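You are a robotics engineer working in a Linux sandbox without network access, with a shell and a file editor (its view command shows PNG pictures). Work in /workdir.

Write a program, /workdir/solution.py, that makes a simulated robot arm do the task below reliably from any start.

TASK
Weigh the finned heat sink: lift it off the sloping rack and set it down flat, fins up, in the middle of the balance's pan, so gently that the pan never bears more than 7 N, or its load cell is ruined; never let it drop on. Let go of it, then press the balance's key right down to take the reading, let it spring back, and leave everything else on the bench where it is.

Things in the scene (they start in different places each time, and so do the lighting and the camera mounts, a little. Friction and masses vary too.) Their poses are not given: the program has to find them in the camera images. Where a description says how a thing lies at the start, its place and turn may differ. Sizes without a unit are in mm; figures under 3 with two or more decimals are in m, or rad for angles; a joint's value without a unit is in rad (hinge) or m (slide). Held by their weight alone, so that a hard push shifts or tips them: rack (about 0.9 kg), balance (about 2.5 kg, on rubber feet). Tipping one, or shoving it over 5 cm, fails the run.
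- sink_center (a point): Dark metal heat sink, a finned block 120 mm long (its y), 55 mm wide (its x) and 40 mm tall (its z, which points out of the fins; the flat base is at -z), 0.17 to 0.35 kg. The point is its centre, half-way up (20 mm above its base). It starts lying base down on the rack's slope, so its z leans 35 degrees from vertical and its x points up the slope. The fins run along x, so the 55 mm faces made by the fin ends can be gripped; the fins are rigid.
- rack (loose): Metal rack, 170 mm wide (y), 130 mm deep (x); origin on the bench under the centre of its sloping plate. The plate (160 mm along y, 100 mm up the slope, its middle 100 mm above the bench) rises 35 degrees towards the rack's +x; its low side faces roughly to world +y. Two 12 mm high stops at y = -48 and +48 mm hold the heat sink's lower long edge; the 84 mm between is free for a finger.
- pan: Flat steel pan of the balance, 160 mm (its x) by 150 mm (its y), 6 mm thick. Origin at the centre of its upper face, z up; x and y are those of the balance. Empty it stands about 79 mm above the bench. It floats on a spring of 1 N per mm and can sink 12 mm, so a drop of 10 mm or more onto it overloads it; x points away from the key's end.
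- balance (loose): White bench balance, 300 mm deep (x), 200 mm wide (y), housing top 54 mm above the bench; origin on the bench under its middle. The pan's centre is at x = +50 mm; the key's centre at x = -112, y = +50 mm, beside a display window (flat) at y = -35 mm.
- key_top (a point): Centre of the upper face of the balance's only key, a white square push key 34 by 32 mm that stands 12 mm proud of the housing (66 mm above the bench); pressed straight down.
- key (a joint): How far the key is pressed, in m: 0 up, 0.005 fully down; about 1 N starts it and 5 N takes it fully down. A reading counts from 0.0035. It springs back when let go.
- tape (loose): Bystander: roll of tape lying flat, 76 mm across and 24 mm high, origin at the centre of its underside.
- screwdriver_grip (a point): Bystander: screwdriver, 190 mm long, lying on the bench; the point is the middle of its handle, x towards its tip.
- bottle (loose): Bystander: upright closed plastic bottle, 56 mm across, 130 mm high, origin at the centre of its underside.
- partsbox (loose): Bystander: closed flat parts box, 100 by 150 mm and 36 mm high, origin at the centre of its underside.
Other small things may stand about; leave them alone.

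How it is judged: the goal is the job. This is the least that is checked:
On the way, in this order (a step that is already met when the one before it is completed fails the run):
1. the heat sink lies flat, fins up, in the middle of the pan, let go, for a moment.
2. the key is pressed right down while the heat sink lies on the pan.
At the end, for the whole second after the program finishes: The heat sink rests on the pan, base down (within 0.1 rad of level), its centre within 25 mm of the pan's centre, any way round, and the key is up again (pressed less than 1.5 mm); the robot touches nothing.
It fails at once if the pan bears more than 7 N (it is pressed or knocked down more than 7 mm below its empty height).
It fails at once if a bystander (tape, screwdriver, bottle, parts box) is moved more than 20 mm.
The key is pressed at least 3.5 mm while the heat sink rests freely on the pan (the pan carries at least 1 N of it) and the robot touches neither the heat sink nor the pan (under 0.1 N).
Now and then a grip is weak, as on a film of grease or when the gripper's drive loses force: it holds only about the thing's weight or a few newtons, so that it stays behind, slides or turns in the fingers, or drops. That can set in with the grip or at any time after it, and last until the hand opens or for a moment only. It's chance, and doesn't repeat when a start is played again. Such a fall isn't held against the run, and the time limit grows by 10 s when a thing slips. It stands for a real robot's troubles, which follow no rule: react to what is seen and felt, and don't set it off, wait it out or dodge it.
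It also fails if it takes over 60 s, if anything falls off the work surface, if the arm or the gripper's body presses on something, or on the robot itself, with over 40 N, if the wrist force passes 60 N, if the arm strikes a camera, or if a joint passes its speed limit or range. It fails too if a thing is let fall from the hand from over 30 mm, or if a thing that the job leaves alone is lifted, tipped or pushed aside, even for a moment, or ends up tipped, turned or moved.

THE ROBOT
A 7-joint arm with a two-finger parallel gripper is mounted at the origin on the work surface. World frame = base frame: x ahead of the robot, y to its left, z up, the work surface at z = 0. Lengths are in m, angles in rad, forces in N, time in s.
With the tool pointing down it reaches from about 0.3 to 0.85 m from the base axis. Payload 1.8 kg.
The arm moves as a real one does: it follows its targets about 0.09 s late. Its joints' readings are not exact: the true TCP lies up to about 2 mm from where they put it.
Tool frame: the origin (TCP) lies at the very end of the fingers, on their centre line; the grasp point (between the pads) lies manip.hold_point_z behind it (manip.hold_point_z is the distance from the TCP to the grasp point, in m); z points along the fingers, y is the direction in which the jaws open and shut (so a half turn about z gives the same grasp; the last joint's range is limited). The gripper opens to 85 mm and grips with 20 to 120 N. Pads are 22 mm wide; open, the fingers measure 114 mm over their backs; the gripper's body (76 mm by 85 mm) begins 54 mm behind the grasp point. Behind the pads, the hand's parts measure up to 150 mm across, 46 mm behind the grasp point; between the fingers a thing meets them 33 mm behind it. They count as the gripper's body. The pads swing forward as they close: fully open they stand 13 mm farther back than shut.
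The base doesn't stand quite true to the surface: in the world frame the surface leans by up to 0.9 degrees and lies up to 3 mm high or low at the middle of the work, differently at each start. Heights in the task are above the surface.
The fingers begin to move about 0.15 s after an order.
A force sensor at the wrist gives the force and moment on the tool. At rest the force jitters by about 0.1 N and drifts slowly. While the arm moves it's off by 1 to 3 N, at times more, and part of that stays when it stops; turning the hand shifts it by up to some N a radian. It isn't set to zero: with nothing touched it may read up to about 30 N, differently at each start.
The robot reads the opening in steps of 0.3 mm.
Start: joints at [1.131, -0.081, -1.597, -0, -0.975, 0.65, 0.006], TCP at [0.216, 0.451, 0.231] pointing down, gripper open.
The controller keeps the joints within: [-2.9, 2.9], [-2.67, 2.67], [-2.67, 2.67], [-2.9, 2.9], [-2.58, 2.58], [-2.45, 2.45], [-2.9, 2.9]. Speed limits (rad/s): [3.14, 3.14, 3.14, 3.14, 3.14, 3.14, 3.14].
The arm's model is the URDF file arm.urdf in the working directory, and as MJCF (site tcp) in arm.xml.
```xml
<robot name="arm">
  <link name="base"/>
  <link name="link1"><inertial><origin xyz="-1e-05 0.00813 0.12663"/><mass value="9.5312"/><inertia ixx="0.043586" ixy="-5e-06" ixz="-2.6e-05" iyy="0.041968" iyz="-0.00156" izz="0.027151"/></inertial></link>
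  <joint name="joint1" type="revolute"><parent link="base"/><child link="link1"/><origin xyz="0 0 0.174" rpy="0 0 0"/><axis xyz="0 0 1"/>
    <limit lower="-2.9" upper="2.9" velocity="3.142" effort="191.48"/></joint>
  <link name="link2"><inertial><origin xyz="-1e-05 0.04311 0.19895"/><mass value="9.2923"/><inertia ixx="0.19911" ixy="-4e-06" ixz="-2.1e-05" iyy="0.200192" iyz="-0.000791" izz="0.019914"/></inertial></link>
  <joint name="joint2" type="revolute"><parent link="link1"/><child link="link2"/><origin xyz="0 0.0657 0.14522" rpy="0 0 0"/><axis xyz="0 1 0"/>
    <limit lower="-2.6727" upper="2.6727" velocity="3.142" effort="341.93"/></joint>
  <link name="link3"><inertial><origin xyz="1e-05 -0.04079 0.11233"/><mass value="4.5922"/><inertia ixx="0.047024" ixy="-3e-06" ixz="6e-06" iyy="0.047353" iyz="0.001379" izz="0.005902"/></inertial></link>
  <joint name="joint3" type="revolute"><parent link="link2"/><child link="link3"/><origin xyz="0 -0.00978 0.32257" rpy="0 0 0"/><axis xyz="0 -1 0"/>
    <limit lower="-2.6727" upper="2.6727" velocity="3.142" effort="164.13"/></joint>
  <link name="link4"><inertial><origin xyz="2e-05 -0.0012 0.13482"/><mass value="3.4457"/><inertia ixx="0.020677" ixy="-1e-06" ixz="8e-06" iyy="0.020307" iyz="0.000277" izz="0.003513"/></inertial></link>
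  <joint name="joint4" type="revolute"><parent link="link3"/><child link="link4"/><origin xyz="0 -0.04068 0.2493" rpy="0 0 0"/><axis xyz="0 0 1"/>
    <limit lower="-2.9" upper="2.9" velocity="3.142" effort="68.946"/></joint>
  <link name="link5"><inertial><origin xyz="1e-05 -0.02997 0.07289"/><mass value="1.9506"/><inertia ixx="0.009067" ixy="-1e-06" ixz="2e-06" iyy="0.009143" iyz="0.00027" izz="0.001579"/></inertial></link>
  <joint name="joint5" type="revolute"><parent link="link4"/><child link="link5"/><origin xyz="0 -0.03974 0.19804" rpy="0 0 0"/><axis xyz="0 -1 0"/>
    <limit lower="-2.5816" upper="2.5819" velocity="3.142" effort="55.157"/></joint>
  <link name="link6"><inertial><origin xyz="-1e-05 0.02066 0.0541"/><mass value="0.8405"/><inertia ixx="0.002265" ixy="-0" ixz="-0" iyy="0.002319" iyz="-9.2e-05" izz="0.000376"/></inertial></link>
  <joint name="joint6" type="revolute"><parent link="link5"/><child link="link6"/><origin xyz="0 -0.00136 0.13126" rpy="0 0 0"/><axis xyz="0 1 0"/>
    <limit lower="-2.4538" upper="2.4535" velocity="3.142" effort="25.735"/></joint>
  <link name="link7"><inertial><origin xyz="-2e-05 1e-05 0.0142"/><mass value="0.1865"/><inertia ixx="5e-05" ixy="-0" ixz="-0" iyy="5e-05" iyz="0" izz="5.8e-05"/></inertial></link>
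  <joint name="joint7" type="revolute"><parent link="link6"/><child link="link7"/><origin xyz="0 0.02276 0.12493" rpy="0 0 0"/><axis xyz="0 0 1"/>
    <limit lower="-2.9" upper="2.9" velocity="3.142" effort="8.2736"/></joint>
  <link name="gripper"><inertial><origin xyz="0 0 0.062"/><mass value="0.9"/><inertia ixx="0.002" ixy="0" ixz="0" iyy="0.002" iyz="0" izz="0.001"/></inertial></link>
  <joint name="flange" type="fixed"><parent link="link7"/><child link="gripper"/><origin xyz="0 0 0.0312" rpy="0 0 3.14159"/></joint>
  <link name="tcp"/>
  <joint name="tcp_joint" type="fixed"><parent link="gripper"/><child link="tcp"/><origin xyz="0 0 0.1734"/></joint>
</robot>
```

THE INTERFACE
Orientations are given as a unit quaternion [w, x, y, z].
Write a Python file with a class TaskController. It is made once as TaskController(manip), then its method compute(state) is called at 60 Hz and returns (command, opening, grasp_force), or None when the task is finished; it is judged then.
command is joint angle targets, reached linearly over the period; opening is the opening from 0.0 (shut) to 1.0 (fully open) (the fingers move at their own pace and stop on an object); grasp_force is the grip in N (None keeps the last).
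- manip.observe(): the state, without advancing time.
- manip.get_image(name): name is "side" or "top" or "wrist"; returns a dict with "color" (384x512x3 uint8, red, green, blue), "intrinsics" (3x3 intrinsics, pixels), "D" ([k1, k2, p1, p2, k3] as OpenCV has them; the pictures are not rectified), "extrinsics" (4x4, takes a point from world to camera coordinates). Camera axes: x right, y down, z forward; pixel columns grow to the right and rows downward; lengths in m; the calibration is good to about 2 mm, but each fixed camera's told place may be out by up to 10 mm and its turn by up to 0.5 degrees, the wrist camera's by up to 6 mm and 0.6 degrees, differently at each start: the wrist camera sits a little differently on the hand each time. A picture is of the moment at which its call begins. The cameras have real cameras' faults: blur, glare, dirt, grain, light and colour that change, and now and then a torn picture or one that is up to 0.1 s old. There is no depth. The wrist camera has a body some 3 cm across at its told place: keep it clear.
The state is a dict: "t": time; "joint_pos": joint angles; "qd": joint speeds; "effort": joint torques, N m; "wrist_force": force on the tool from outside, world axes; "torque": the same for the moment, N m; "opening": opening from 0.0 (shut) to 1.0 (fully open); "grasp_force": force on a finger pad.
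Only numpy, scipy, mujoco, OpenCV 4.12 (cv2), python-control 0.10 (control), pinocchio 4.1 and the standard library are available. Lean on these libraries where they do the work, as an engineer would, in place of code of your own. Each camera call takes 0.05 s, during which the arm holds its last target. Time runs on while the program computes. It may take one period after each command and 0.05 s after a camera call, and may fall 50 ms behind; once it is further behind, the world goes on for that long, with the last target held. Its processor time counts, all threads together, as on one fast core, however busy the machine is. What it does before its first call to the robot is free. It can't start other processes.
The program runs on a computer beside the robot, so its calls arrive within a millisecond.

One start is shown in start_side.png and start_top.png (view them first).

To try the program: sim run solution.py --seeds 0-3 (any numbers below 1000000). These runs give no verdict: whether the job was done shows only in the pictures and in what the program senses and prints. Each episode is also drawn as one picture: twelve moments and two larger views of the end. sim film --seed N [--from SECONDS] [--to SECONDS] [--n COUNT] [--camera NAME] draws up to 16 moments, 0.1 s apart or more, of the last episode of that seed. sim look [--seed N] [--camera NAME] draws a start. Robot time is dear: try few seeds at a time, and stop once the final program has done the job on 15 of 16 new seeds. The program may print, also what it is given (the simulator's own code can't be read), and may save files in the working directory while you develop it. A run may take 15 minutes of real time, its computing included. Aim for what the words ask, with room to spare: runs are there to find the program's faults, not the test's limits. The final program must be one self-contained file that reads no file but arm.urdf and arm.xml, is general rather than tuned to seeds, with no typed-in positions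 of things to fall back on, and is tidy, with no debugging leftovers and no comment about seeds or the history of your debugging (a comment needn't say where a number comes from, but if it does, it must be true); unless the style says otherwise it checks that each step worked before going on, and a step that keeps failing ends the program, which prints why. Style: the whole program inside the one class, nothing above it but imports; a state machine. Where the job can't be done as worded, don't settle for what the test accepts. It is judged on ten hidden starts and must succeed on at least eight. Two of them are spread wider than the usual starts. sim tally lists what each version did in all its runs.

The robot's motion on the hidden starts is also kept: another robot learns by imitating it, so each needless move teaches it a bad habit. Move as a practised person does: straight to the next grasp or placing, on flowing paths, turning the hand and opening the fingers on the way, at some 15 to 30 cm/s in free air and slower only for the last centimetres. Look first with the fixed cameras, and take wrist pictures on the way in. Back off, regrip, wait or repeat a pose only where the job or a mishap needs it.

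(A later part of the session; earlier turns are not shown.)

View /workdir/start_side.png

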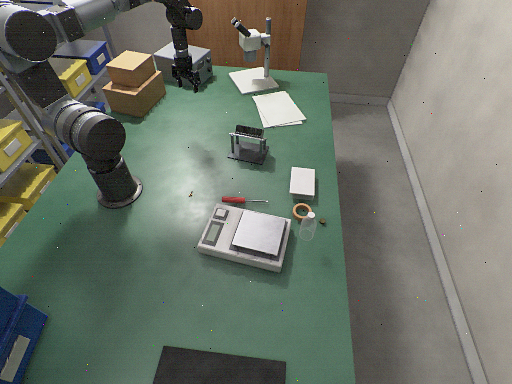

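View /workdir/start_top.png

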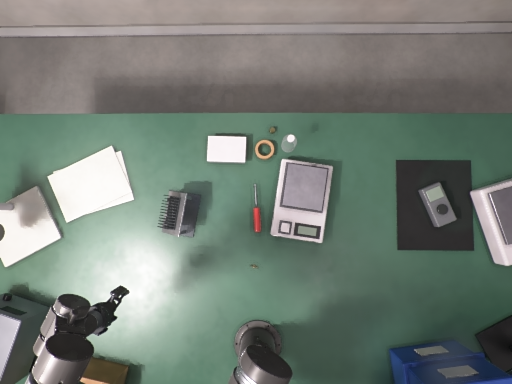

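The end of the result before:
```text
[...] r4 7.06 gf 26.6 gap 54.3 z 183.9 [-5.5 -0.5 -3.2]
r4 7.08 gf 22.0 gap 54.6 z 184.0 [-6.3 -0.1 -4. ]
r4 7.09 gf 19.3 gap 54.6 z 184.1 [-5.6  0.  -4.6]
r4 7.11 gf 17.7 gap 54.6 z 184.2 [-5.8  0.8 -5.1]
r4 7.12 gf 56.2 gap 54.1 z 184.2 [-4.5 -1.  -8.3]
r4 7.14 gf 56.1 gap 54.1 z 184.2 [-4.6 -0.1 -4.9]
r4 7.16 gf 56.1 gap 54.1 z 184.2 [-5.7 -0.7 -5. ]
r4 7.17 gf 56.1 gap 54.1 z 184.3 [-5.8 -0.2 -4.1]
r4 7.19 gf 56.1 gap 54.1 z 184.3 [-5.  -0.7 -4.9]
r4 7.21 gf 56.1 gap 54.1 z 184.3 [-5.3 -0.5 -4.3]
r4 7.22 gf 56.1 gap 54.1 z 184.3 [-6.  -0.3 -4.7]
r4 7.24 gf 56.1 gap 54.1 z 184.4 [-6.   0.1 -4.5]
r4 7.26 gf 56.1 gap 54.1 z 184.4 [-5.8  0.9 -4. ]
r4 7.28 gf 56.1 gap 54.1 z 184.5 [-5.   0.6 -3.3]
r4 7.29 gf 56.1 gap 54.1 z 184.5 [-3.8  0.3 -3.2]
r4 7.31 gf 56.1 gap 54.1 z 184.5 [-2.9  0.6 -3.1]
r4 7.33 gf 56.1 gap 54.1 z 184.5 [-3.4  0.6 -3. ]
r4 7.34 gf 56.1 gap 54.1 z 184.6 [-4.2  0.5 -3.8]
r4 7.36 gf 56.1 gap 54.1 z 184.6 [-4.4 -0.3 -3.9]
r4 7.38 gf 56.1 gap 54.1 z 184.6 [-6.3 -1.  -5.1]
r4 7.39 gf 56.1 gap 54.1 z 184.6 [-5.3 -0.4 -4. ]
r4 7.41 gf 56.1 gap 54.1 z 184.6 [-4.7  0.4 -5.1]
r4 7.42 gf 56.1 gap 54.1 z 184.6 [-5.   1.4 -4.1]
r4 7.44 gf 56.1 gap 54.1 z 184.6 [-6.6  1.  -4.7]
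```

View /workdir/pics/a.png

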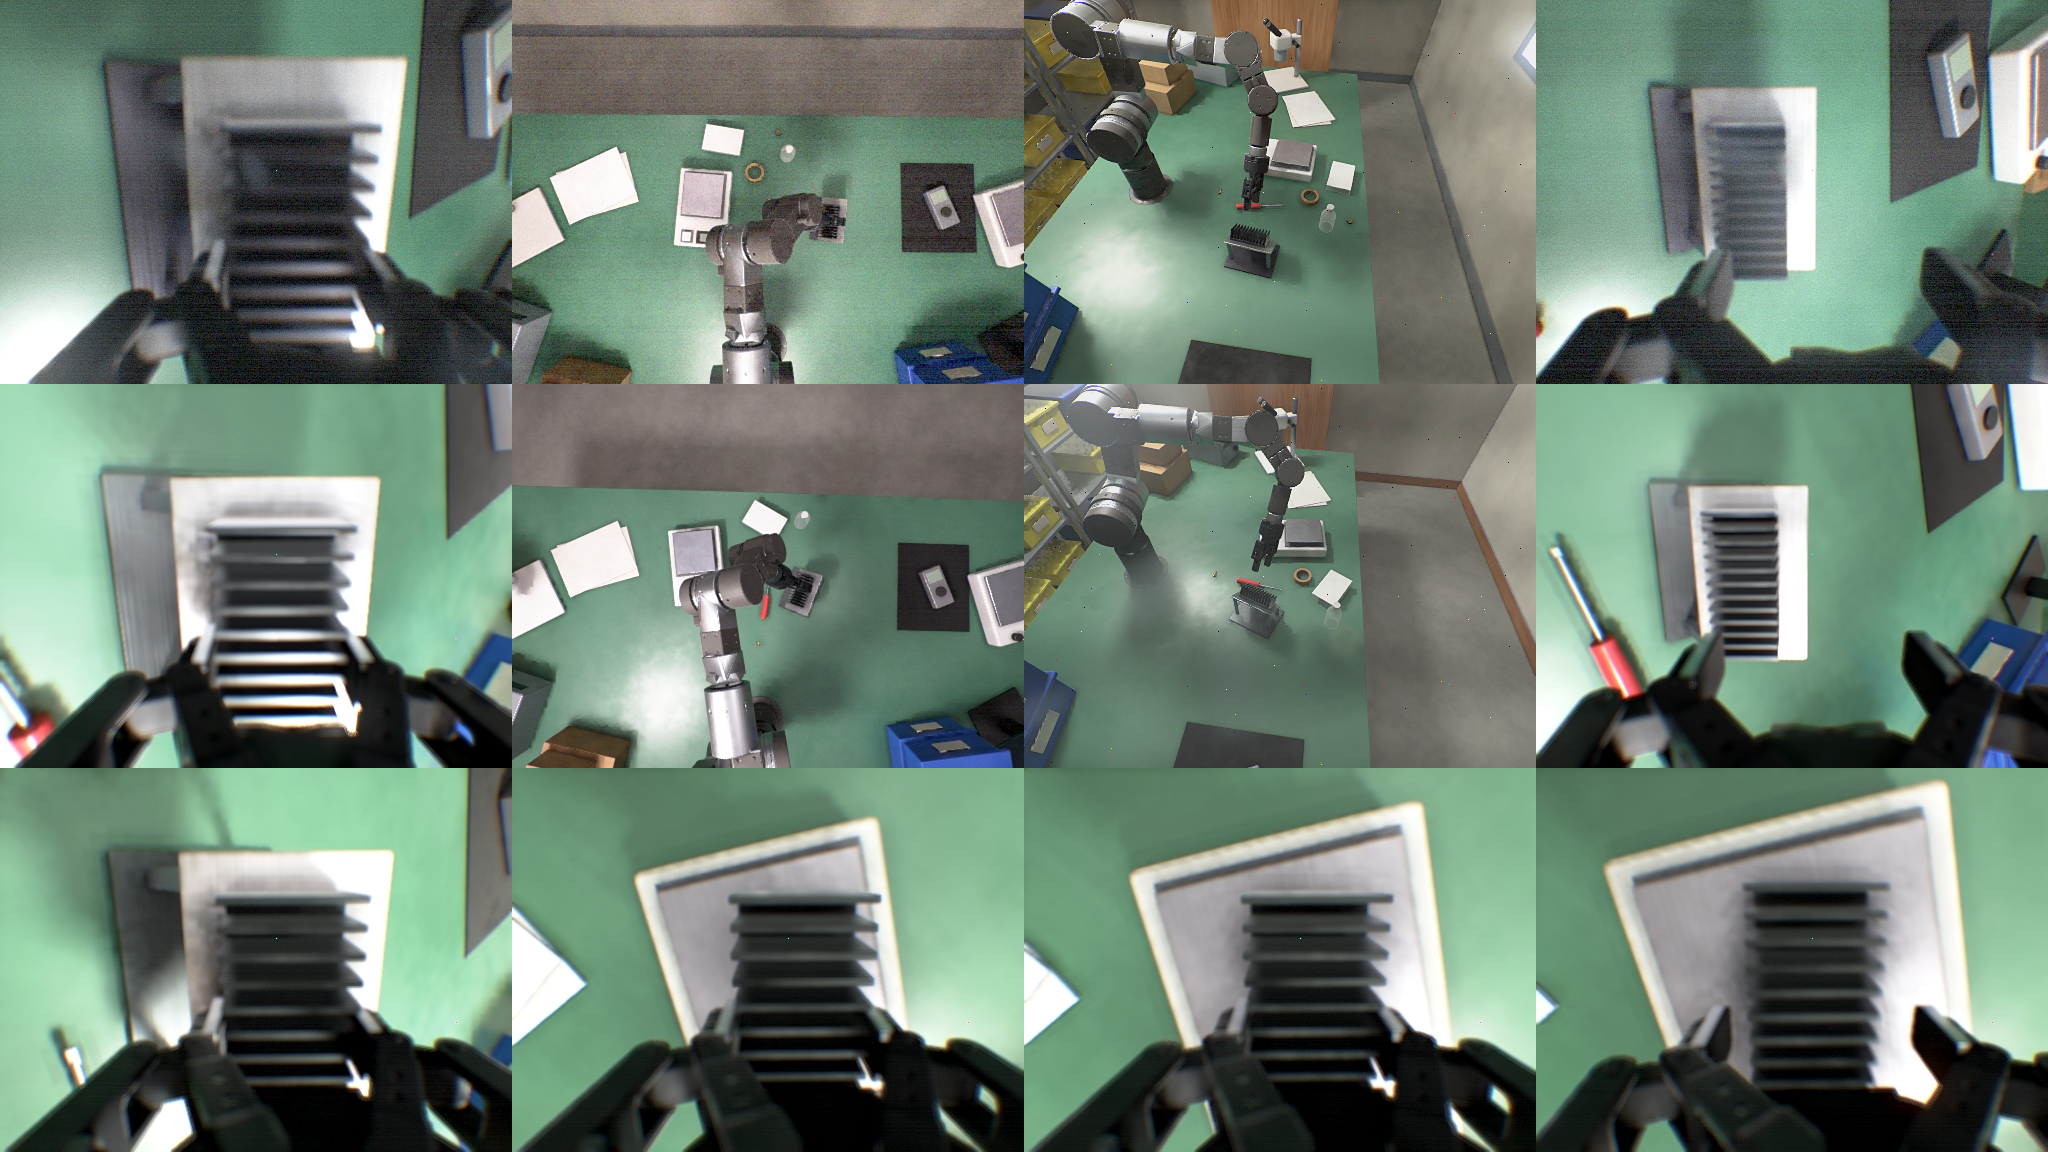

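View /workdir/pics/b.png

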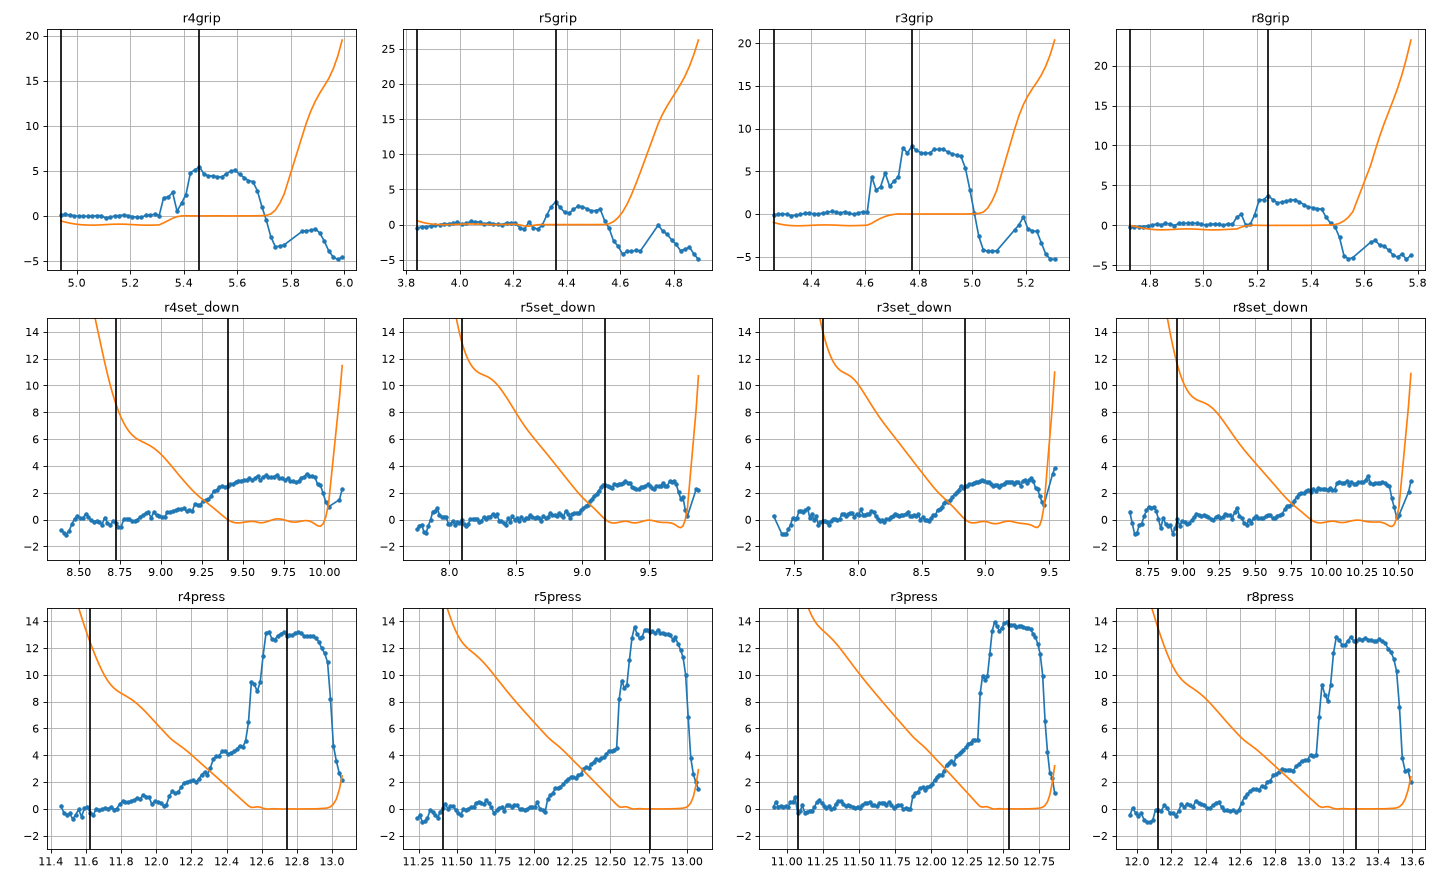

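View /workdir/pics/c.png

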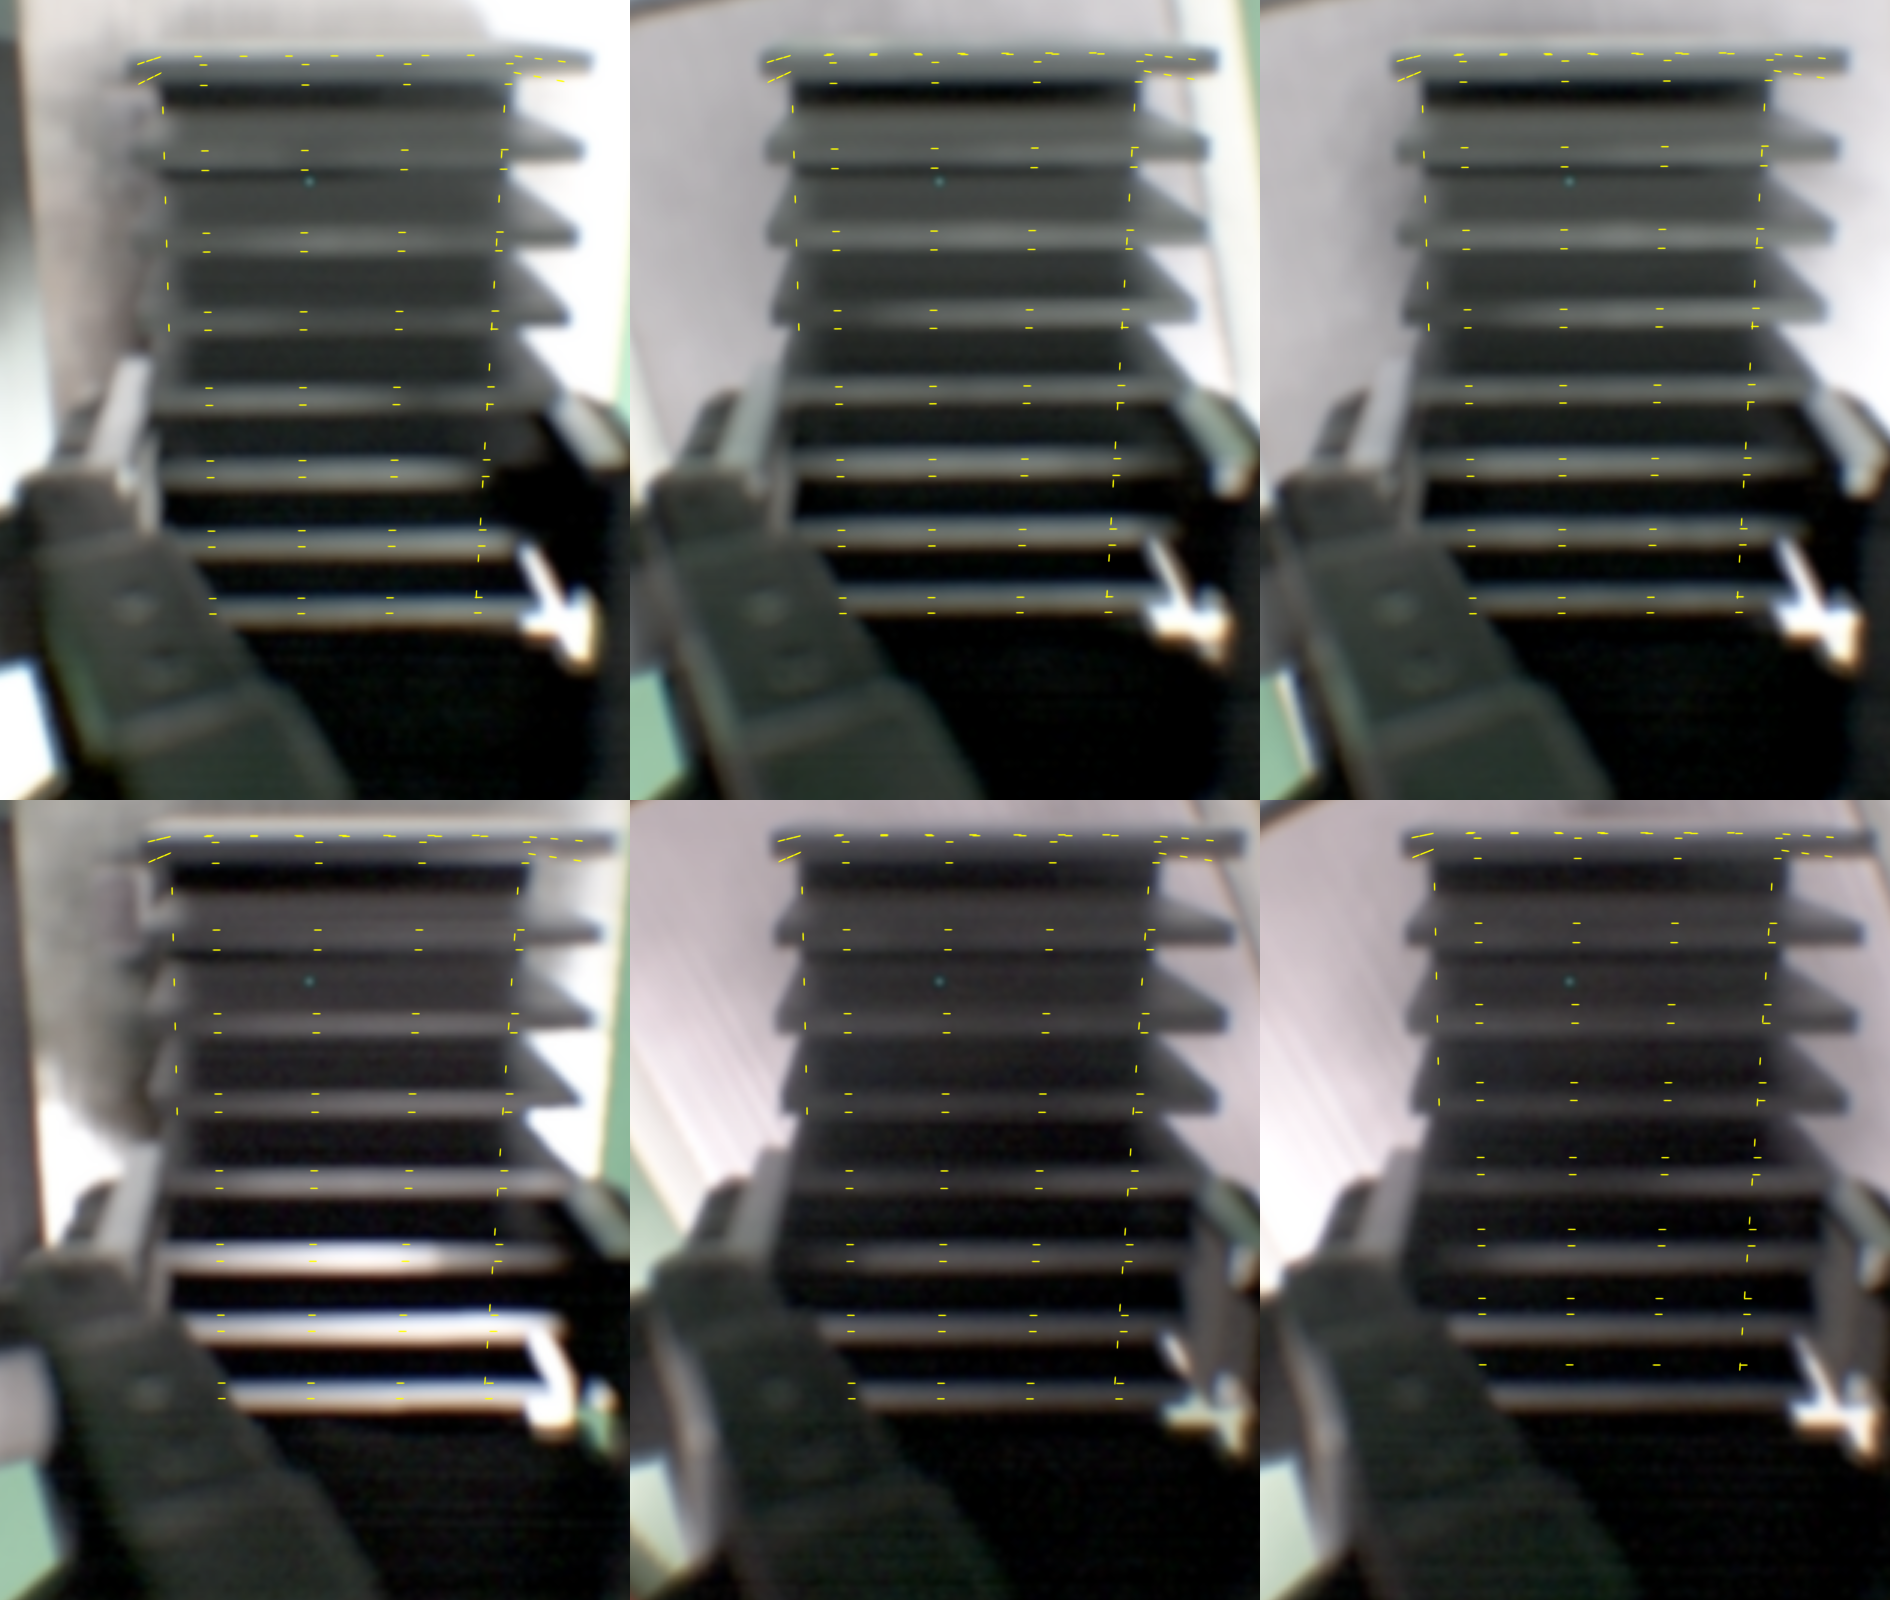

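```bash
cd /workdir; python - <<'E'
s=open('solution.py').read()
def rep(a,b):
    global s
    assert s.count(a)==1,(s.count(a),a); s=s.replace(a,b)
def between(a,b,new):
    global s
    i=s.index(a); j=s.index(b,i); s=s[:i]+new+s[j:]

between('''        self.states = {''','''    # ------------------------------------------------------------------ goals and guards''','''        self.states = {
            "survey": self.survey, "reach": self.reach, "grip": self.grip, "carry": self.carry,
            "set_down": self.set_down, "release": self.release, "go_to_key": self.go_to_key,
            "press": self.press, "withdraw": self.withdraw, "put_back": self.put_back,
            "steady": self.steady, "search": self.search, "back_off": self.back_off,
        }
        self.entries = dict.fromkeys(self.states, 0)
        self.running = self.survey()
        self.sensed = self.q = self.mount = None
        self.q_step = np.zeros(7)
        self.opening, self.grip_force = 1.0, self.GRIP_FORCE
        self.forces, self.pad_forces = [], []
        self.picked_at = self.picked_from = self.place_yaw = self.held_score = None
        self.fell_at = None
        self.backed_off = False

    # ------------------------------------------------------------------ state machine

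    def compute(self, state):
        self.sensed = state
        self.forces.append(np.array(state["wrist_force"]))
        self.pad_forces.append(state["grasp_force"])
        if self.q is None:
            self.q = np.array(state["joint_pos"], float)
        before = self.q
        while True:
            try:
                next(self.running)
                self.q_step = self.q - before
                return self.q, self.opening, self.grip_force
            except StopIteration as end:
                name = end.value
            if name in self.states and self.entries[name] >= self.MAX_ENTRIES:
                name = self.report(f"the step '{name}' keeps failing", "failed")
            if name not in self.states:
                return None
            self.entries[name] += 1
            self.running = self.states[name]()

    def report(self, message, next_state):
        print(f"{self.sensed['t']:.1f} s: {message} -> {next_state}")
        return next_state

    def survey(self):
        """Find the balance and the rack with the fixed cameras, and the wrist camera's error from the fingers."""
        yield
        wrist, top, side = self.snap("wrist"), self.snap("top"), self.snap("side")
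        self.reset_estimate()
        if self.locate(top, side, ("balance",), np.radians(np.arange(-60, 61, 7.5))) < 0.3:
            return self.report("the balance is not to be seen", "survey")
        if self.locate(top, side, ("rack", "sink"), np.radians(np.arange(-180, 1, 9))) < 0.21:
            return self.report("the rack with the heat sink is not to be seen", "survey")
        self.refine(top, [("rack", "sink"), ("balance",)], 3)
        self.refine(side, [("rack", "sink"), ("balance",)], 8)
        self.refine(wrist, [("left_pad",), ("right_pad",)], 20)
        return "reach"

    def reach(self):
        """Bring the open fingers round the sink, correcting the aim with wrist pictures on the way in."""
        self.opening, self.grip_force = 1.0, self.GRIP_FORCE
        start, sink = self.tool_pose(self.q), self.body_pose("sink")
        flip = 1 if sink[:2, 1] @ sink[:2, 3] > 0 else -1
        if self.entries["reach"] > 1 and abs(sink[:3, 1] @ start[:3, 0]) > 0.8:
            flip = 1 if sink[:3, 1] @ start[:3, 0] > 0 else -1
        goal = self.grasp_pose(flip)
        end, back = goal[:3, 3], -goal[:3, 2]
        away = start[:3, 3] - end
        aside = np.linalg.norm(away - (away @ back) * back)
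        if aside < 0.008:
            via = []
        else:
            stand_off = np.clip(max(0.8 * away @ back, aside), 0.065, 0.15)
            via = [self.within_reach(end + distance * back, back) for distance in np.linspace(stand_off, 0.04, 3)]
        group = ("rack", "sink") if self.support == "rack" else ("sink",)
        seen = []

        def look():
            seen.append(self.refine(self.snap("wrist"), [group], 10 if any(seen) else 20))
            return None if any(seen) or len(seen) < 2 else "the heat sink is not where it was expected"

        looks = [(-0.075, 0.11, look), (-0.04, 0.09, look)] if via else []
        trouble = yield from self.glide(via, lambda: self.grasp_pose(flip), turn=(0, -0.1), looks=looks,
                                        guard=lambda: self.bumped(10))
        return self.report(trouble, "back_off") if trouble else "grip"

    def grip(self):
        """Close the fingers, the last millimetres slowly, and check that they stop at the sink's width."""
        self.opening = 0.064 / self.STROKE
        widths = []
        for _ in range(90):
            rate = 0.14 if self.gap() < 0.0555 else 0.035
            self.opening = max(0.0, self.opening - rate * self.DT / self.STROKE)
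            yield
            widths.append(self.gap())
            if len(widths) > 20 and widths[-5] - widths[-1] < 0.0002 and self.sensed["grasp_force"] > 1:
                break
        self.opening = 0.0
        if abs(self.gap() - 2 * self.SINK_HALF[0]) > 0.004:
            return self.report(f"the fingers stopped {1000 * self.gap():.0f} mm apart", "back_off")
        self.picked_at, self.picked_from = self.tool_pose(self.q), self.support
        held = np.linalg.inv(self.tool_pose(self.sensed["joint_pos"])) @ self.body_pose("sink")
        squared = self.pose((held[0, 3], 0, held[2, 3]))
        squared[:3, :3] = np.round(held[:3, :3])
        self.seat_sink("hand", squared, self.HELD_SIGMA)
        self.backed_off = False
        return "carry"

    def carry(self):
        """Lift the sink clear, level it on the way and slow down just above the pan, watching the grip."""
        start = self.tool_pose(self.q)
        heading = self.body_pose("sink", tool=start)[:3, 1]
        self.place_yaw = np.arctan2(-heading[0], heading[1]) - self.x[self.PLACE["balance"]][2]
        end = self.place_pose(self.HOVER)[:3, 3]
        lifting = self.near_pick(0.005)
        lifted = start[:3, 3] + 0.03 * lifting * self.body_pose("sink", tool=start)[:3, 2]
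        height = max(lifted[2], end[2] + 0.085)
        over_start, over_end = np.r_[lifted[:2], height], np.r_[end[:2], height]
        span = np.linalg.norm(over_end - over_start)
        way = (over_end - over_start) / max(span, 0.12)
        via = [lifted, over_start, over_start + 0.05 * way, over_end - 0.05 * way, over_end, end + 0.03 * self.UP]
        if span < 0.08:
            via = [lifted, np.r_[end[:2], max(lifted[2], (lifted[2] + end[2]) / 2)]]

        def look():
            shot = self.snap("wrist")
            if self.has_shifted(shot):
                return "the heat sink has shifted in the fingers"
            self.refine(shot, [("sink",), ("balance",)], 6)
            return None

        def guard():
            weak = max(self.pad_forces[-6:]) < 0.4 * self.GRIP_FORCE
            if weak:
                self.grip_force = 2 * self.GRIP_FORCE
            return self.dropped() or (weak and lifting and self.near_pick(0.02) and "the grip is weak")

        looks = [(0.02, 0.1, look)] * lifting + [(-0.06, 0.1, look), (-0.015, 0.1, look)]
        trouble = yield from self.glide(via, lambda: self.place_pose(self.HOVER), turn=(0.03 * lifting, -0.07),
                                        looks=looks, guard=guard, end_speed=self.CREEP)
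        if not trouble:
            return "set_down"
        if self.dropped():
            return self.report(trouble, "search")
        return self.report(trouble, "put_back" if lifting and trouble == "the grip is weak" else "steady")

    def set_down(self):
        """Creep down until the pan carries about the sink's weight, and check that it still does at rest."""
        target, touch_height = self.tool_pose(self.q), self.place_pose(0)[2, 3]
        while target[2, 3] > touch_height - 0.03:
            if self.dropped():
                return self.report(self.dropped(), "search")
            unloaded = np.median(self.forces[-50:-9], axis=0)[2]
            early = self.tool_pose(self.sensed["joint_pos"])[2, 3] > touch_height + 0.004
            if self.force(4)[2] - unloaded > (2.0 if early else 1.2):
                yield from self.hold(0.14)
                if self.force(4)[2] - unloaded > 1.2:
                    return "release"
            target[2, 3] -= self.CREEP * self.DT
            self.command(target)
            yield
        return self.report("the pan was not felt", "steady")

    def release(self):
        """Open the fingers and check that they have let go."""
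        sink = self.body_pose("sink", tool=self.tool_pose(self.sensed["joint_pos"]))
        centre = self.apply(np.linalg.inv(self.body_pose("balance")), sink[:3, 3])
        centre[2] = self.PAN_CENTRE[2] - self.PAN_SAG + self.SINK_HALF[2]
        self.seat_sink("balance", self.pose(centre, self.place_yaw * self.UP), (0.003, 0.003, 0.002, 0.005, 0.005, 0.02))
        opened = yield from self.open_fingers(0.072)
        return "go_to_key" if opened else self.report("the fingers do not open", "release")

    def go_to_key(self):
        """Rise off the sink, check that it lies well on the pan, and shut the fingers on the way to the key."""
        start = self.tool_pose(self.q)
        end = self.key_pose(start)[:3, 3]
        height = max(start[2, 3], self.apply(self.body_pose("balance"), self.PAN_CENTRE)[2] + 0.07)
        rise = height - start[2, 3]
        over_start, over_end = np.r_[start[:2, 3], height], np.r_[end[:2], height]
        via = [(start[:3, 3] + over_start) / 2, over_start, (over_start + over_end) / 2, over_end, end + 0.025 * self.UP]

        def look():
            if any(self.refine(self.snap("wrist"), [("sink",), ("balance",)], 10) for _ in range(2)) and self.well_placed():
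                return None
            return "the heat sink does not lie well on the pan"

        def shut():
            self.opening = 0.0

        looks = [(0.02, 0.1, look)] * (rise > 0.03) + [(rise, self.CRUISE, shut)]
        trouble = yield from self.glide(via, lambda: self.key_pose(start), turn=(0.03, -0.05), looks=looks,
                                        guard=lambda: self.bumped(10), end_speed=self.CREEP)
        return self.report(trouble, "back_off") if trouble else "press"

    def press(self):
        """Press until the key is on its stop, and check that it gave way like a key."""
        target, free = self.tool_pose(self.q), self.force(20)[2]
        lowest, first_touch = target[2, 3] - 0.024, target[2, 3]
        while target[2, 3] > lowest and self.force(3)[2] - free < 6.5:
            if self.force(3)[2] - free < 1.8:
                first_touch = self.tool_pose(self.sensed["joint_pos"])[2, 3]
            target[2, 3] -= self.CREEP * self.DT
            self.command(target)
            yield
        yield from self.hold(0.2)
        travel = first_touch - self.tool_pose(self.sensed["joint_pos"])[2, 3]
        if self.force(5)[2] - free < 6 or travel < 0.002:
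            return self.report("the key did not go right down", "back_off")
        return "withdraw"

    def withdraw(self):
        """Rise off the key so that it springs back, and check that the load on the fingers has gone."""
        goal = self.pose(0.04 * self.UP) @ self.tool_pose(self.q)
        yield from self.glide([], lambda: goal)
        yield from self.hold(0.05)
        if self.sensed["grasp_force"] > 3:
            return self.report("the fingers still touch something", "withdraw")
        return self.report("the reading is taken", "done")

    def put_back(self):
        """Lower a badly held sink on to the place it came from, to take it afresh."""
        before = self.force(5)
        yield from self.glide([], lambda: self.picked_at, top_speed=0.03,
                              guard=lambda: self.dropped() or np.linalg.norm(self.force(3) - before) > 6)
        return "search"

    def steady(self):
        """Hold still and measure how the sink now lies in the fingers."""
        yield from self.hold(0.15)
        if self.dropped():
            return self.report(self.dropped(), "search")
        score = self.fit_sink([self.snap("wrist")], self.SLIP_SPREAD, 12000)
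        self.seat_sink("hand", self.body_pose("sink", tool=np.eye(4)), self.HELD_SIGMA)
        if score < self.SEEN:
            return self.report("the heat sink cannot be made out in the fingers", "steady")
        yield
        held = self.body_pose("sink", tool=np.eye(4))
        poorly_held = held[2, 3] > -self.GRIP_DEPTH + 0.008 or abs(held[2, 1]) > 0.2
        return "put_back" if poorly_held and self.near_pick(0.06) else "carry"

    def search(self):
        """Open the hand and find where the sink has come to rest."""
        if self.support == "hand":
            self.fell_at = self.tool_pose(self.sensed["joint_pos"])[:3, 3]
        yield from self.open_fingers(0.084)
        yield from self.hold(0.1)
        if not self.find_sink([self.snap("wrist"), self.snap("side"), self.snap("top")]):
            return self.report("the heat sink is not to be seen lying base down", "back_off")
        return "go_to_key" if self.well_placed() else "reach"

    def back_off(self):
        """Draw the hand back for a wider view; if that has been tried, view from another angle."""
        start = self.tool_pose(self.q)
        if self.support != "hand" and self.fell_at is None:
            self.fell_at = self.body_pose("sink")[:3, 3]
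        if self.gap() > 0.01:
            yield from self.open_fingers(0.075)
        yaw = np.arctan2(start[1, 0], start[0, 0])
        if self.backed_off:
            yaw += 0.7 * np.sign(self.q[6])
        goal = self.pose(np.r_[self.fell_at[:2], 0.26], yaw * self.UP) @ self.pose(rotvec=(np.pi, 0, 0))
        self.backed_off = True
        yield from self.glide([start[:3, 3] - d * start[:3, 2] for d in (0.03, 0.06) if start[2, 3] < 0.2], lambda: goal,
                              turn=(0.04, 0))
        return "search"

''')

between('''    def grasp_pose(self, flip):''','''    @staticmethod
    def within_reach''','''    def force(self, periods):
        return np.mean(self.forces[-periods:], axis=0)

    def bumped(self, limit):
        change = self.force(3) - np.median(self.forces[-30:], axis=0)
        return np.linalg.norm(change) > limit and "the hand has bumped into something"

    def dropped(self):
        return self.gap() < 0.049 and "the heat sink has slipped out"

    def near_pick(self, distance):
        return bool(np.linalg.norm(self.tool_pose(self.q)[:3, 3] - self.picked_at[:3, 3]) < distance)

    def well_placed(self):
        sink = np.linalg.inv(self.body_pose("balance")) @ self.body_pose("sink")
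        return self.support == "balance" and sink[2, 2] > 0.996 and np.linalg.norm((sink[:3, 3] - self.PAN_CENTRE)[:2]) < 0.016

    def grasp_pose(self, flip):
        """The tool round the sink's fin ends.

        On the rack it stands a little uphill, so as not to press on the stops. Elsewhere it grips less
        deep if the sink leans, so that the lower finger stays clear of the surface.
        """
        sink = self.body_pose("sink")
        if self.support == "rack":
            grasp = self.pose((0.001, 0, -self.GRIP_DEPTH))
        else:
            grasp = self.pose((0, 0, min(-self.GRIP_DEPTH + 0.002 + 0.025 * abs(sink[2, 0]), 0)))
        grasp[:3, :3] = [[0, flip, 0], [flip, 0, 0], [0, 0, -1]]
        return sink @ grasp

''')
between('''    def grip_guard(self):''','''    # ------------------------------------------------------------------ motion''','')
between('''    def brake(self):''','''    def plan(''','''    def open_fingers(self, gap):
        """Returns whether the fingers opened as far as the gap."""
        self.opening = 1.0
        for _ in range(75):
            if self.gap() > gap:
                return True
            yield
        return False

    def brake(self):
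        step = self.q_step
        for share in 0.5 + 0.5 * np.cos(np.linspace(0.3, np.pi, 10)):
            self.q = self.q + share * step
            yield

''')
between('''    def feel_down(''','''    # ------------------------------------------------------------------ models''','')
rep("def plan(self, points, angle, turn, slow_spots, end_speed):","def plan(self, points, angle, turn, slow_spots, top_speed, end_speed):")
rep("speed = np.minimum(self.CRUISE, np.sqrt","speed = np.minimum(top_speed, np.sqrt")
rep("guard=None, end_speed=0.0):","guard=None, top_speed=CRUISE, end_speed=0.0):")
rep("[look[:2] for look in looks], end_speed)","[look[:2] for look in looks], top_speed, end_speed)")
rep("""    CLEAR_HEIGHT = 0.18     # TCP height at which the held sink clears the rack and the bottle
""","""    HOVER = 0.009           # height over the pan at which the creeping starts
""")
rep("""    KEY_TOP =""","""    PAN_SAG = 0.0025        # under the sink's weight
    KEY_TOP =""")
rep("""    THINGS = ("rack", "sink", "balance")
""","""    THINGS = ("rack", "sink", "balance")

    # Uncertainties of the sink's pose, along and about its own axes.
    HELD_SIGMA = (0.0003, 0.003, 0.002, 0.008, 0.003, 0.003)
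    SLIP_SPREAD = (0, 0.01, 0.012, 0.3, 0, 0)
    SEEN = 0.15             # least edge score that counts as a sighting
""")
rep('''*(outline(fin, 14, True) for fin in fins),
''','''*(outline(fin, 14, True) for fin in (fins[0], fins[-1])),
                               *(outline((T, half * (0.7, 1, 1)), 10, True, contrast=1) for T, half in fins[1:-1]),
''')
rep('''        if name == "wrist":
            hand = self''','''        if name == "wrist":
            if self.mount is None:
                self.mount = np.linalg.inv(tool) @ camera
            hand = self''')
rep('''            later = self.tool_pose(state["joint_pos"] + 0.01 * state["qd"]) @ np.linalg.inv(tool) @ camera
            drift = self.difference(np.linalg.inv(camera) @ later, np.eye(4)) / 0.01
''','''            later = self.tool_pose(state["joint_pos"] + 0.01 * state["qd"])
            drift = self.difference(np.linalg.inv(tool @ self.mount) @ later @ self.mount, np.eye(4)) / 0.01
            tool = camera @ np.linalg.inv(self.mount)
''')
rep('''        self.x, self.P = x, np.linalg.inv(information)
        self.x[self.SHOT] = 0
        return {body[0]: np.mean(row[3] * (np.abs(row[2]) < 1.5)) for body, row in zip(bodies, rows)}
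''','''        self.score = self.best_shift(shot, {name: edges for name, edges, *_ in bodies if name in groups[0]}, 1, x)[1]
        if self.score < self.SEEN:
            return False
        self.x, self.P = x, np.linalg.inv(information)
        self.x[self.SHOT] = 0
        return True

    # ------------------------------------------------------------------ a sink that has moved

    def sink_scores(self, shot, field, edges, moves):
        """The edge score of the sink after each move: a shift and a rotation vector in its own frame."""
        view = self.view_of(shot, "sink")
        to_pixels = shot["K"] @ view[:3]
        matrices = np.concatenate([to_pixels[:, :3] @ Rotation.from_rotvec(moves[:, 3:]).as_matrix(),
                                   self.apply(to_pixels, moves[:, :3])[..., None]], axis=2).astype(np.float32)
        points = np.c_[edges[:, :3], np.ones(len(edges))].T.astype(np.float32)
        u, v, w = (cv2.gemm(np.ascontiguousarray(matrices[:, i]), points, 1, None, 0) for i in range(3))
        return self.edge_scores(field, u / w, v / w, self.pixels(shot, view, edges)[1])

    def fit_sink(self, shots, spread, count, apply=True):
        """Annealed random search for the sink's pose within the spread of its present one; returns the score."""
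        weights = np.array([2.0 if shot["name"] == "wrist" else 1.0 for shot in shots])
        seen = [self.visible_edges(shot, "sink") for shot in shots]
        spread, moves = np.array(spread, float), np.zeros((1, 6))
        for stage, scale in enumerate((1, 0.3, 0.12, 0.05, 0.02)):
            parents = moves[self.random.integers(len(moves), size=count if stage == 0 else count // 4)]
            moves = np.vstack([moves, parents + scale * spread * self.random.standard_normal(parents.shape)])
            scores = sum(weight * self.sink_scores(shot, shot["field"], edges, moves)
                         for weight, shot, edges in zip(weights, shots, seen) if len(edges) > 12) / weights.sum()
            scores = scores + np.zeros(len(moves))
            order = np.argsort(-scores)[:max(3, count // 100 >> stage)]
            moves, best = moves[order], scores[order[0]]
        self.move = moves[0]
        if apply:
            self.seat = self.seat @ self.pose(*np.split(self.x[self.SINK], 2)) @ self.pose(*np.split(moves[0], 2))
            self.x[self.SINK] = 0
        return best

    def has_shifted(self, shot):
        return False

    def find_sink(self, shots):
        return False
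''')
rep('''        if not bodies:
            return {}
''','''        if not any(body[0] in groups[0] for body in bodies):
            return False
''')
rep("import BSpline\n","import BSpline\nfrom scipy.spatial.transform import Rotation\n")
rep("        self.lens_maps = {}\n","        self.lens_maps = {}\n        self.random = np.random.default_rng(0)\n")
open('solution.py','w').write(s)
E
cat > dev/replay.py <<'E'
import sys,time; sys.path[:0]=['dev','.']
from show import *
for n in sys.argv[1:]:
    L=load(n); c=TaskController(None); last={}
    for e in L:
        if e[0]=='pic': last[e[1]]=c.develop(*e[1:])
        if e[0]=='fit':
            s=last[e[1]]; c.x,c.P,c.support,c.seat=e[3]; c.x=c.x.copy()
            if e[7]=='carry':
                c.x[c.SINK]=0; c.P[12,:]=0;c.P[:,12]=0;c.P[12,12]=.008**2
                t=time.process_time(); a=c.fit_sink([s],(0,.002,.0015,.01,0,0),300,False); ma=c.move; b=c.fit_sink([s],c.SLIP_SPREAD,2500,False); mb=c.move; t=time.process_time()-t; d=c.fit_sink([s],c.SLIP_SPREAD,12000,False)
                x='near %.2f %s light %.2f %s %.0fms full %.2f %s'%(a,ma[1:4]*1e3,b,mb[1:4]*1e3,t*1e3,d,c.move[1:4]*1e3)
            else: x=''
            c.refine(s,e[2],{'reach':20,'survey':20 if e[1]=='wrist' else 8}.get(e[7],6)); print(n,e[7],e[1],'%.2f'%c.score,c.x[10:13]*1e3,x)
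E
OMP_NUM_THREADS=1 python dev/replay.py r{0..10} > /tmp/o; grep carry /tmp/o; grep -v carry /tmp/o | awk '{a[$2 $3]=a[$2 $3]" "$4} END{for(k in a)print k,a[k]}'
```

```text
r0 carry wrist 0.35 [0.5 1.4 2.9] near 0.37 [ 1.   2.1 10.1] light 0.46 [-14.5   1.1 842.4] 15ms full 0.50 [  0.6 -10.1 961.1]
r0 carry wrist 0.37 [0.2 0.2 0.4] near 0.42 [1.1 1.  2.8] light 0.45 [-14.4 -23.6 936.6] 15ms full 0.46 [ 13.9  -1.  998.8]
r1 carry wrist 0.41 [ 0.2 -0.6  0.7] near 0.44 [ 0.4 -0.4  9.2] light 0.44 [ 0.4 -0.4  9.2] 15ms full 0.44 [ 0.4 -0.4  9.5]
r1 carry wrist 0.38 [ 0.1  0.1 -1.8] near 0.42 [ 0.7  0.3 -1.8] light 0.42 [ 0.4 -0.8  0.1] 15ms full 0.43 [-11.6 -29.3 974.7]
r2 carry wrist 0.32 [ 0.9 -1.4  1.2] near 0.34 [ 0.7 -3.1  8.7] light 0.34 [ 0.6 -2.5  2.9] 22ms full 0.34 [ 0.5 -3.2  6.5]
r2 carry wrist 0.30 [ 0.2 -0.4 -7.2] near 0.37 [ 1.  -2.  11.4] light 0.37 [ 0.8 -2.1  6.4] 15ms full 0.37 [ 0.8 -2.1  5.6]
r3 carry wrist 0.47 [ 0.7 -2.  -1.4] near 0.49 [ 0.5 -2.4  3.8] light 0.49 [ 0.5 -2.2  3.3] 16ms full 0.49 [ 0.5 -2.1  3. ]
r3 carry wrist 0.41 [ 0.1 -0.2 -2.8] near 0.47 [ 0.6 -1.4 12.8] light 0.47 [ 0.9 -1.1 18.5] 17ms full 0.48 [ 0.9 -1.4 21.5]
r3 carry wrist 0.40 [ 0.1 -0.1 -4.2] near 0.46 [ 0.4 -1.7  8.8] light 0.47 [ 0.8 -1.5 21.8] 18ms full 0.47 [ 0.8 -1.5 20.5]
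r4 carry wrist 0.35 [0.8 1.1 2.3] near 0.39 [  0.    2.4 -23.3] light 0.43 [ -0.5   3.3 -64.5] 15ms full 0.43 [ -0.3   3.4 -57.3]
r4 carry wrist 0.35 [ 0.1  0.1 -8.7] near 0.41 [  0.   -1.1 -32.1] light 0.42 [ -0.1   0.5 -49.5] 17ms full 0.42 [  0.    0.7 -46.6]
r4 carry wrist 0.36 [ 0.1 -0.  -9.7] near 0.41 [  0.1  -0.2 -26.4] light 0.43 [ -0.2   0.6 -54.8] 14ms full 0.43 [ -0.2   0.4 -53. ]
r5 carry wrist 0.38 [-0.2 -0.6 -5.2] near 0.42 [ -0.5   0.4 -21.3] light 0.46 [   8.5  -11.1 1067.3] 15ms full 0.46 [   8.5  -11.1 1068.9]
r5 carry wrist 0.37 [-0.  -0.1 -3.9] near 0.40 [ 0.4  1.8 -6.7] light 0.40 [  0.2   2.2 -21.4] 15ms full 0.46 [   7.7  -22.5 1093.9]
r5 carry wrist 0.38 [ 0.   0.1 -2.8] near 0.40 [ 0.3  1.7 -5.8] light 0.41 [  0.2   2.  -24.2] 15ms full 0.41 [  0.2   2.2 -24.2]
r6 carry wrist 0.24 [ 1.3  0.  -1.4] near 0.26 [  3.2   0.9 -27.9] light 0.38 [  10.8   -5.  1011.1] 16ms full 0.38 [  3.   -7.4 973.9]
r7 carry wrist 0.43 [ 0.4 -0.  -2.1] near 0.45 [  0.6   1.3 -12.1] light 0.45 [ 0.8  1.5 -8.7] 14ms full 0.45 [ 0.8  1.7 -8. ]
r7 carry wrist 0.38 [0.1 0.1 0.1] near 0.44 [ 1.   2.1 13.3] light 0.44 [1.1 2.5 5. ] 15ms full 0.44 [ 1.   2.  15.6]
r7 carry wrist 0.37 [ 0.   0.1 -0.1] near 0.41 [0.8 2.1 0.7] light 0.41 [ 1.1  2.1 15.2] 14ms full 0.41 [ 1.   1.8 18.1]
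r8 carry wrist 0.40 [0.9 1.9 0.7] near 0.41 [ 1.1  2.9 -0.8] light 0.42 [ 1.3  3.8 -0.7] 15ms full 0.42 [1.4 3.8 0.4]
r8 carry wrist 0.34 [ 0.1  0.2 -2. ] near 0.44 [1.6 3.3 3.4] light 0.44 [1.7 4.2 8.1] 14ms full 0.44 [1.6 3.9 5.8]
r8 carry wrist 0.30 [ 0.1  0.1 -2. ] near 0.41 [ 1.7  3.4 11.2] light 0.43 [-21.5 -13.5 878.8] 15ms full 0.41 [1.5 3.2 8.7]
r9 carry wrist 0.41 [-0.4 -0.8 -1.7] near 0.42 [-0.5 -1.2  0.1] light 0.42 [-0.  -0.7  8.6] 15ms full 0.42 [-0.5 -1.3  2.1]
r9 carry wrist 0.41 [-0.1 -0.2  0.1] near 0.43 [-0.  -0.6  9.3] light 0.42 [ 0.  -0.7 12. ] 15ms full 0.43 [-0.  -0.7 13.1]
r9 carry wrist 0.37 [-0.  -0.  -0.7] near 0.38 [ 0.  -0.6  3.4] light 0.38 [-0.1 -0.9 10.4] 15ms full 0.38 [-0.1 -0.9 12.9]
r10 carry wrist 0.35 [ 0.8 -0.6  1.2] near 0.39 [ 0.8 -3.2 15.2] light 0.42 [  0.2   7.9 905.6] 15ms full 0.39 [ 0.9 -3.4 23.4]
reachwrist  0.36 0.34 0.39 0.42 0.45 0.46 0.52 0.49 0.44 0.40 0.39 0.38 0.37 0.39 0.48 0.45 0.36 0.38 0.46 0.43 0.40 0.37
surveywrist  0.61 0.63 0.56 0.55 0.67 0.57 0.62 0.58 0.58 0.61 0.64
surveyside  0.32 0.32 0.35 0.41 0.29 0.26 0.36 0.38 0.34 0.30 0.26
surveytop  0.45 0.39 0.41 0.36 0.40 0.38 0.33 0.39 0.40 0.27 0.43
go_to_keywrist  0.34 0.20 0.26 0.31 0.39 0.30 0.31 0.29 0.29
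```

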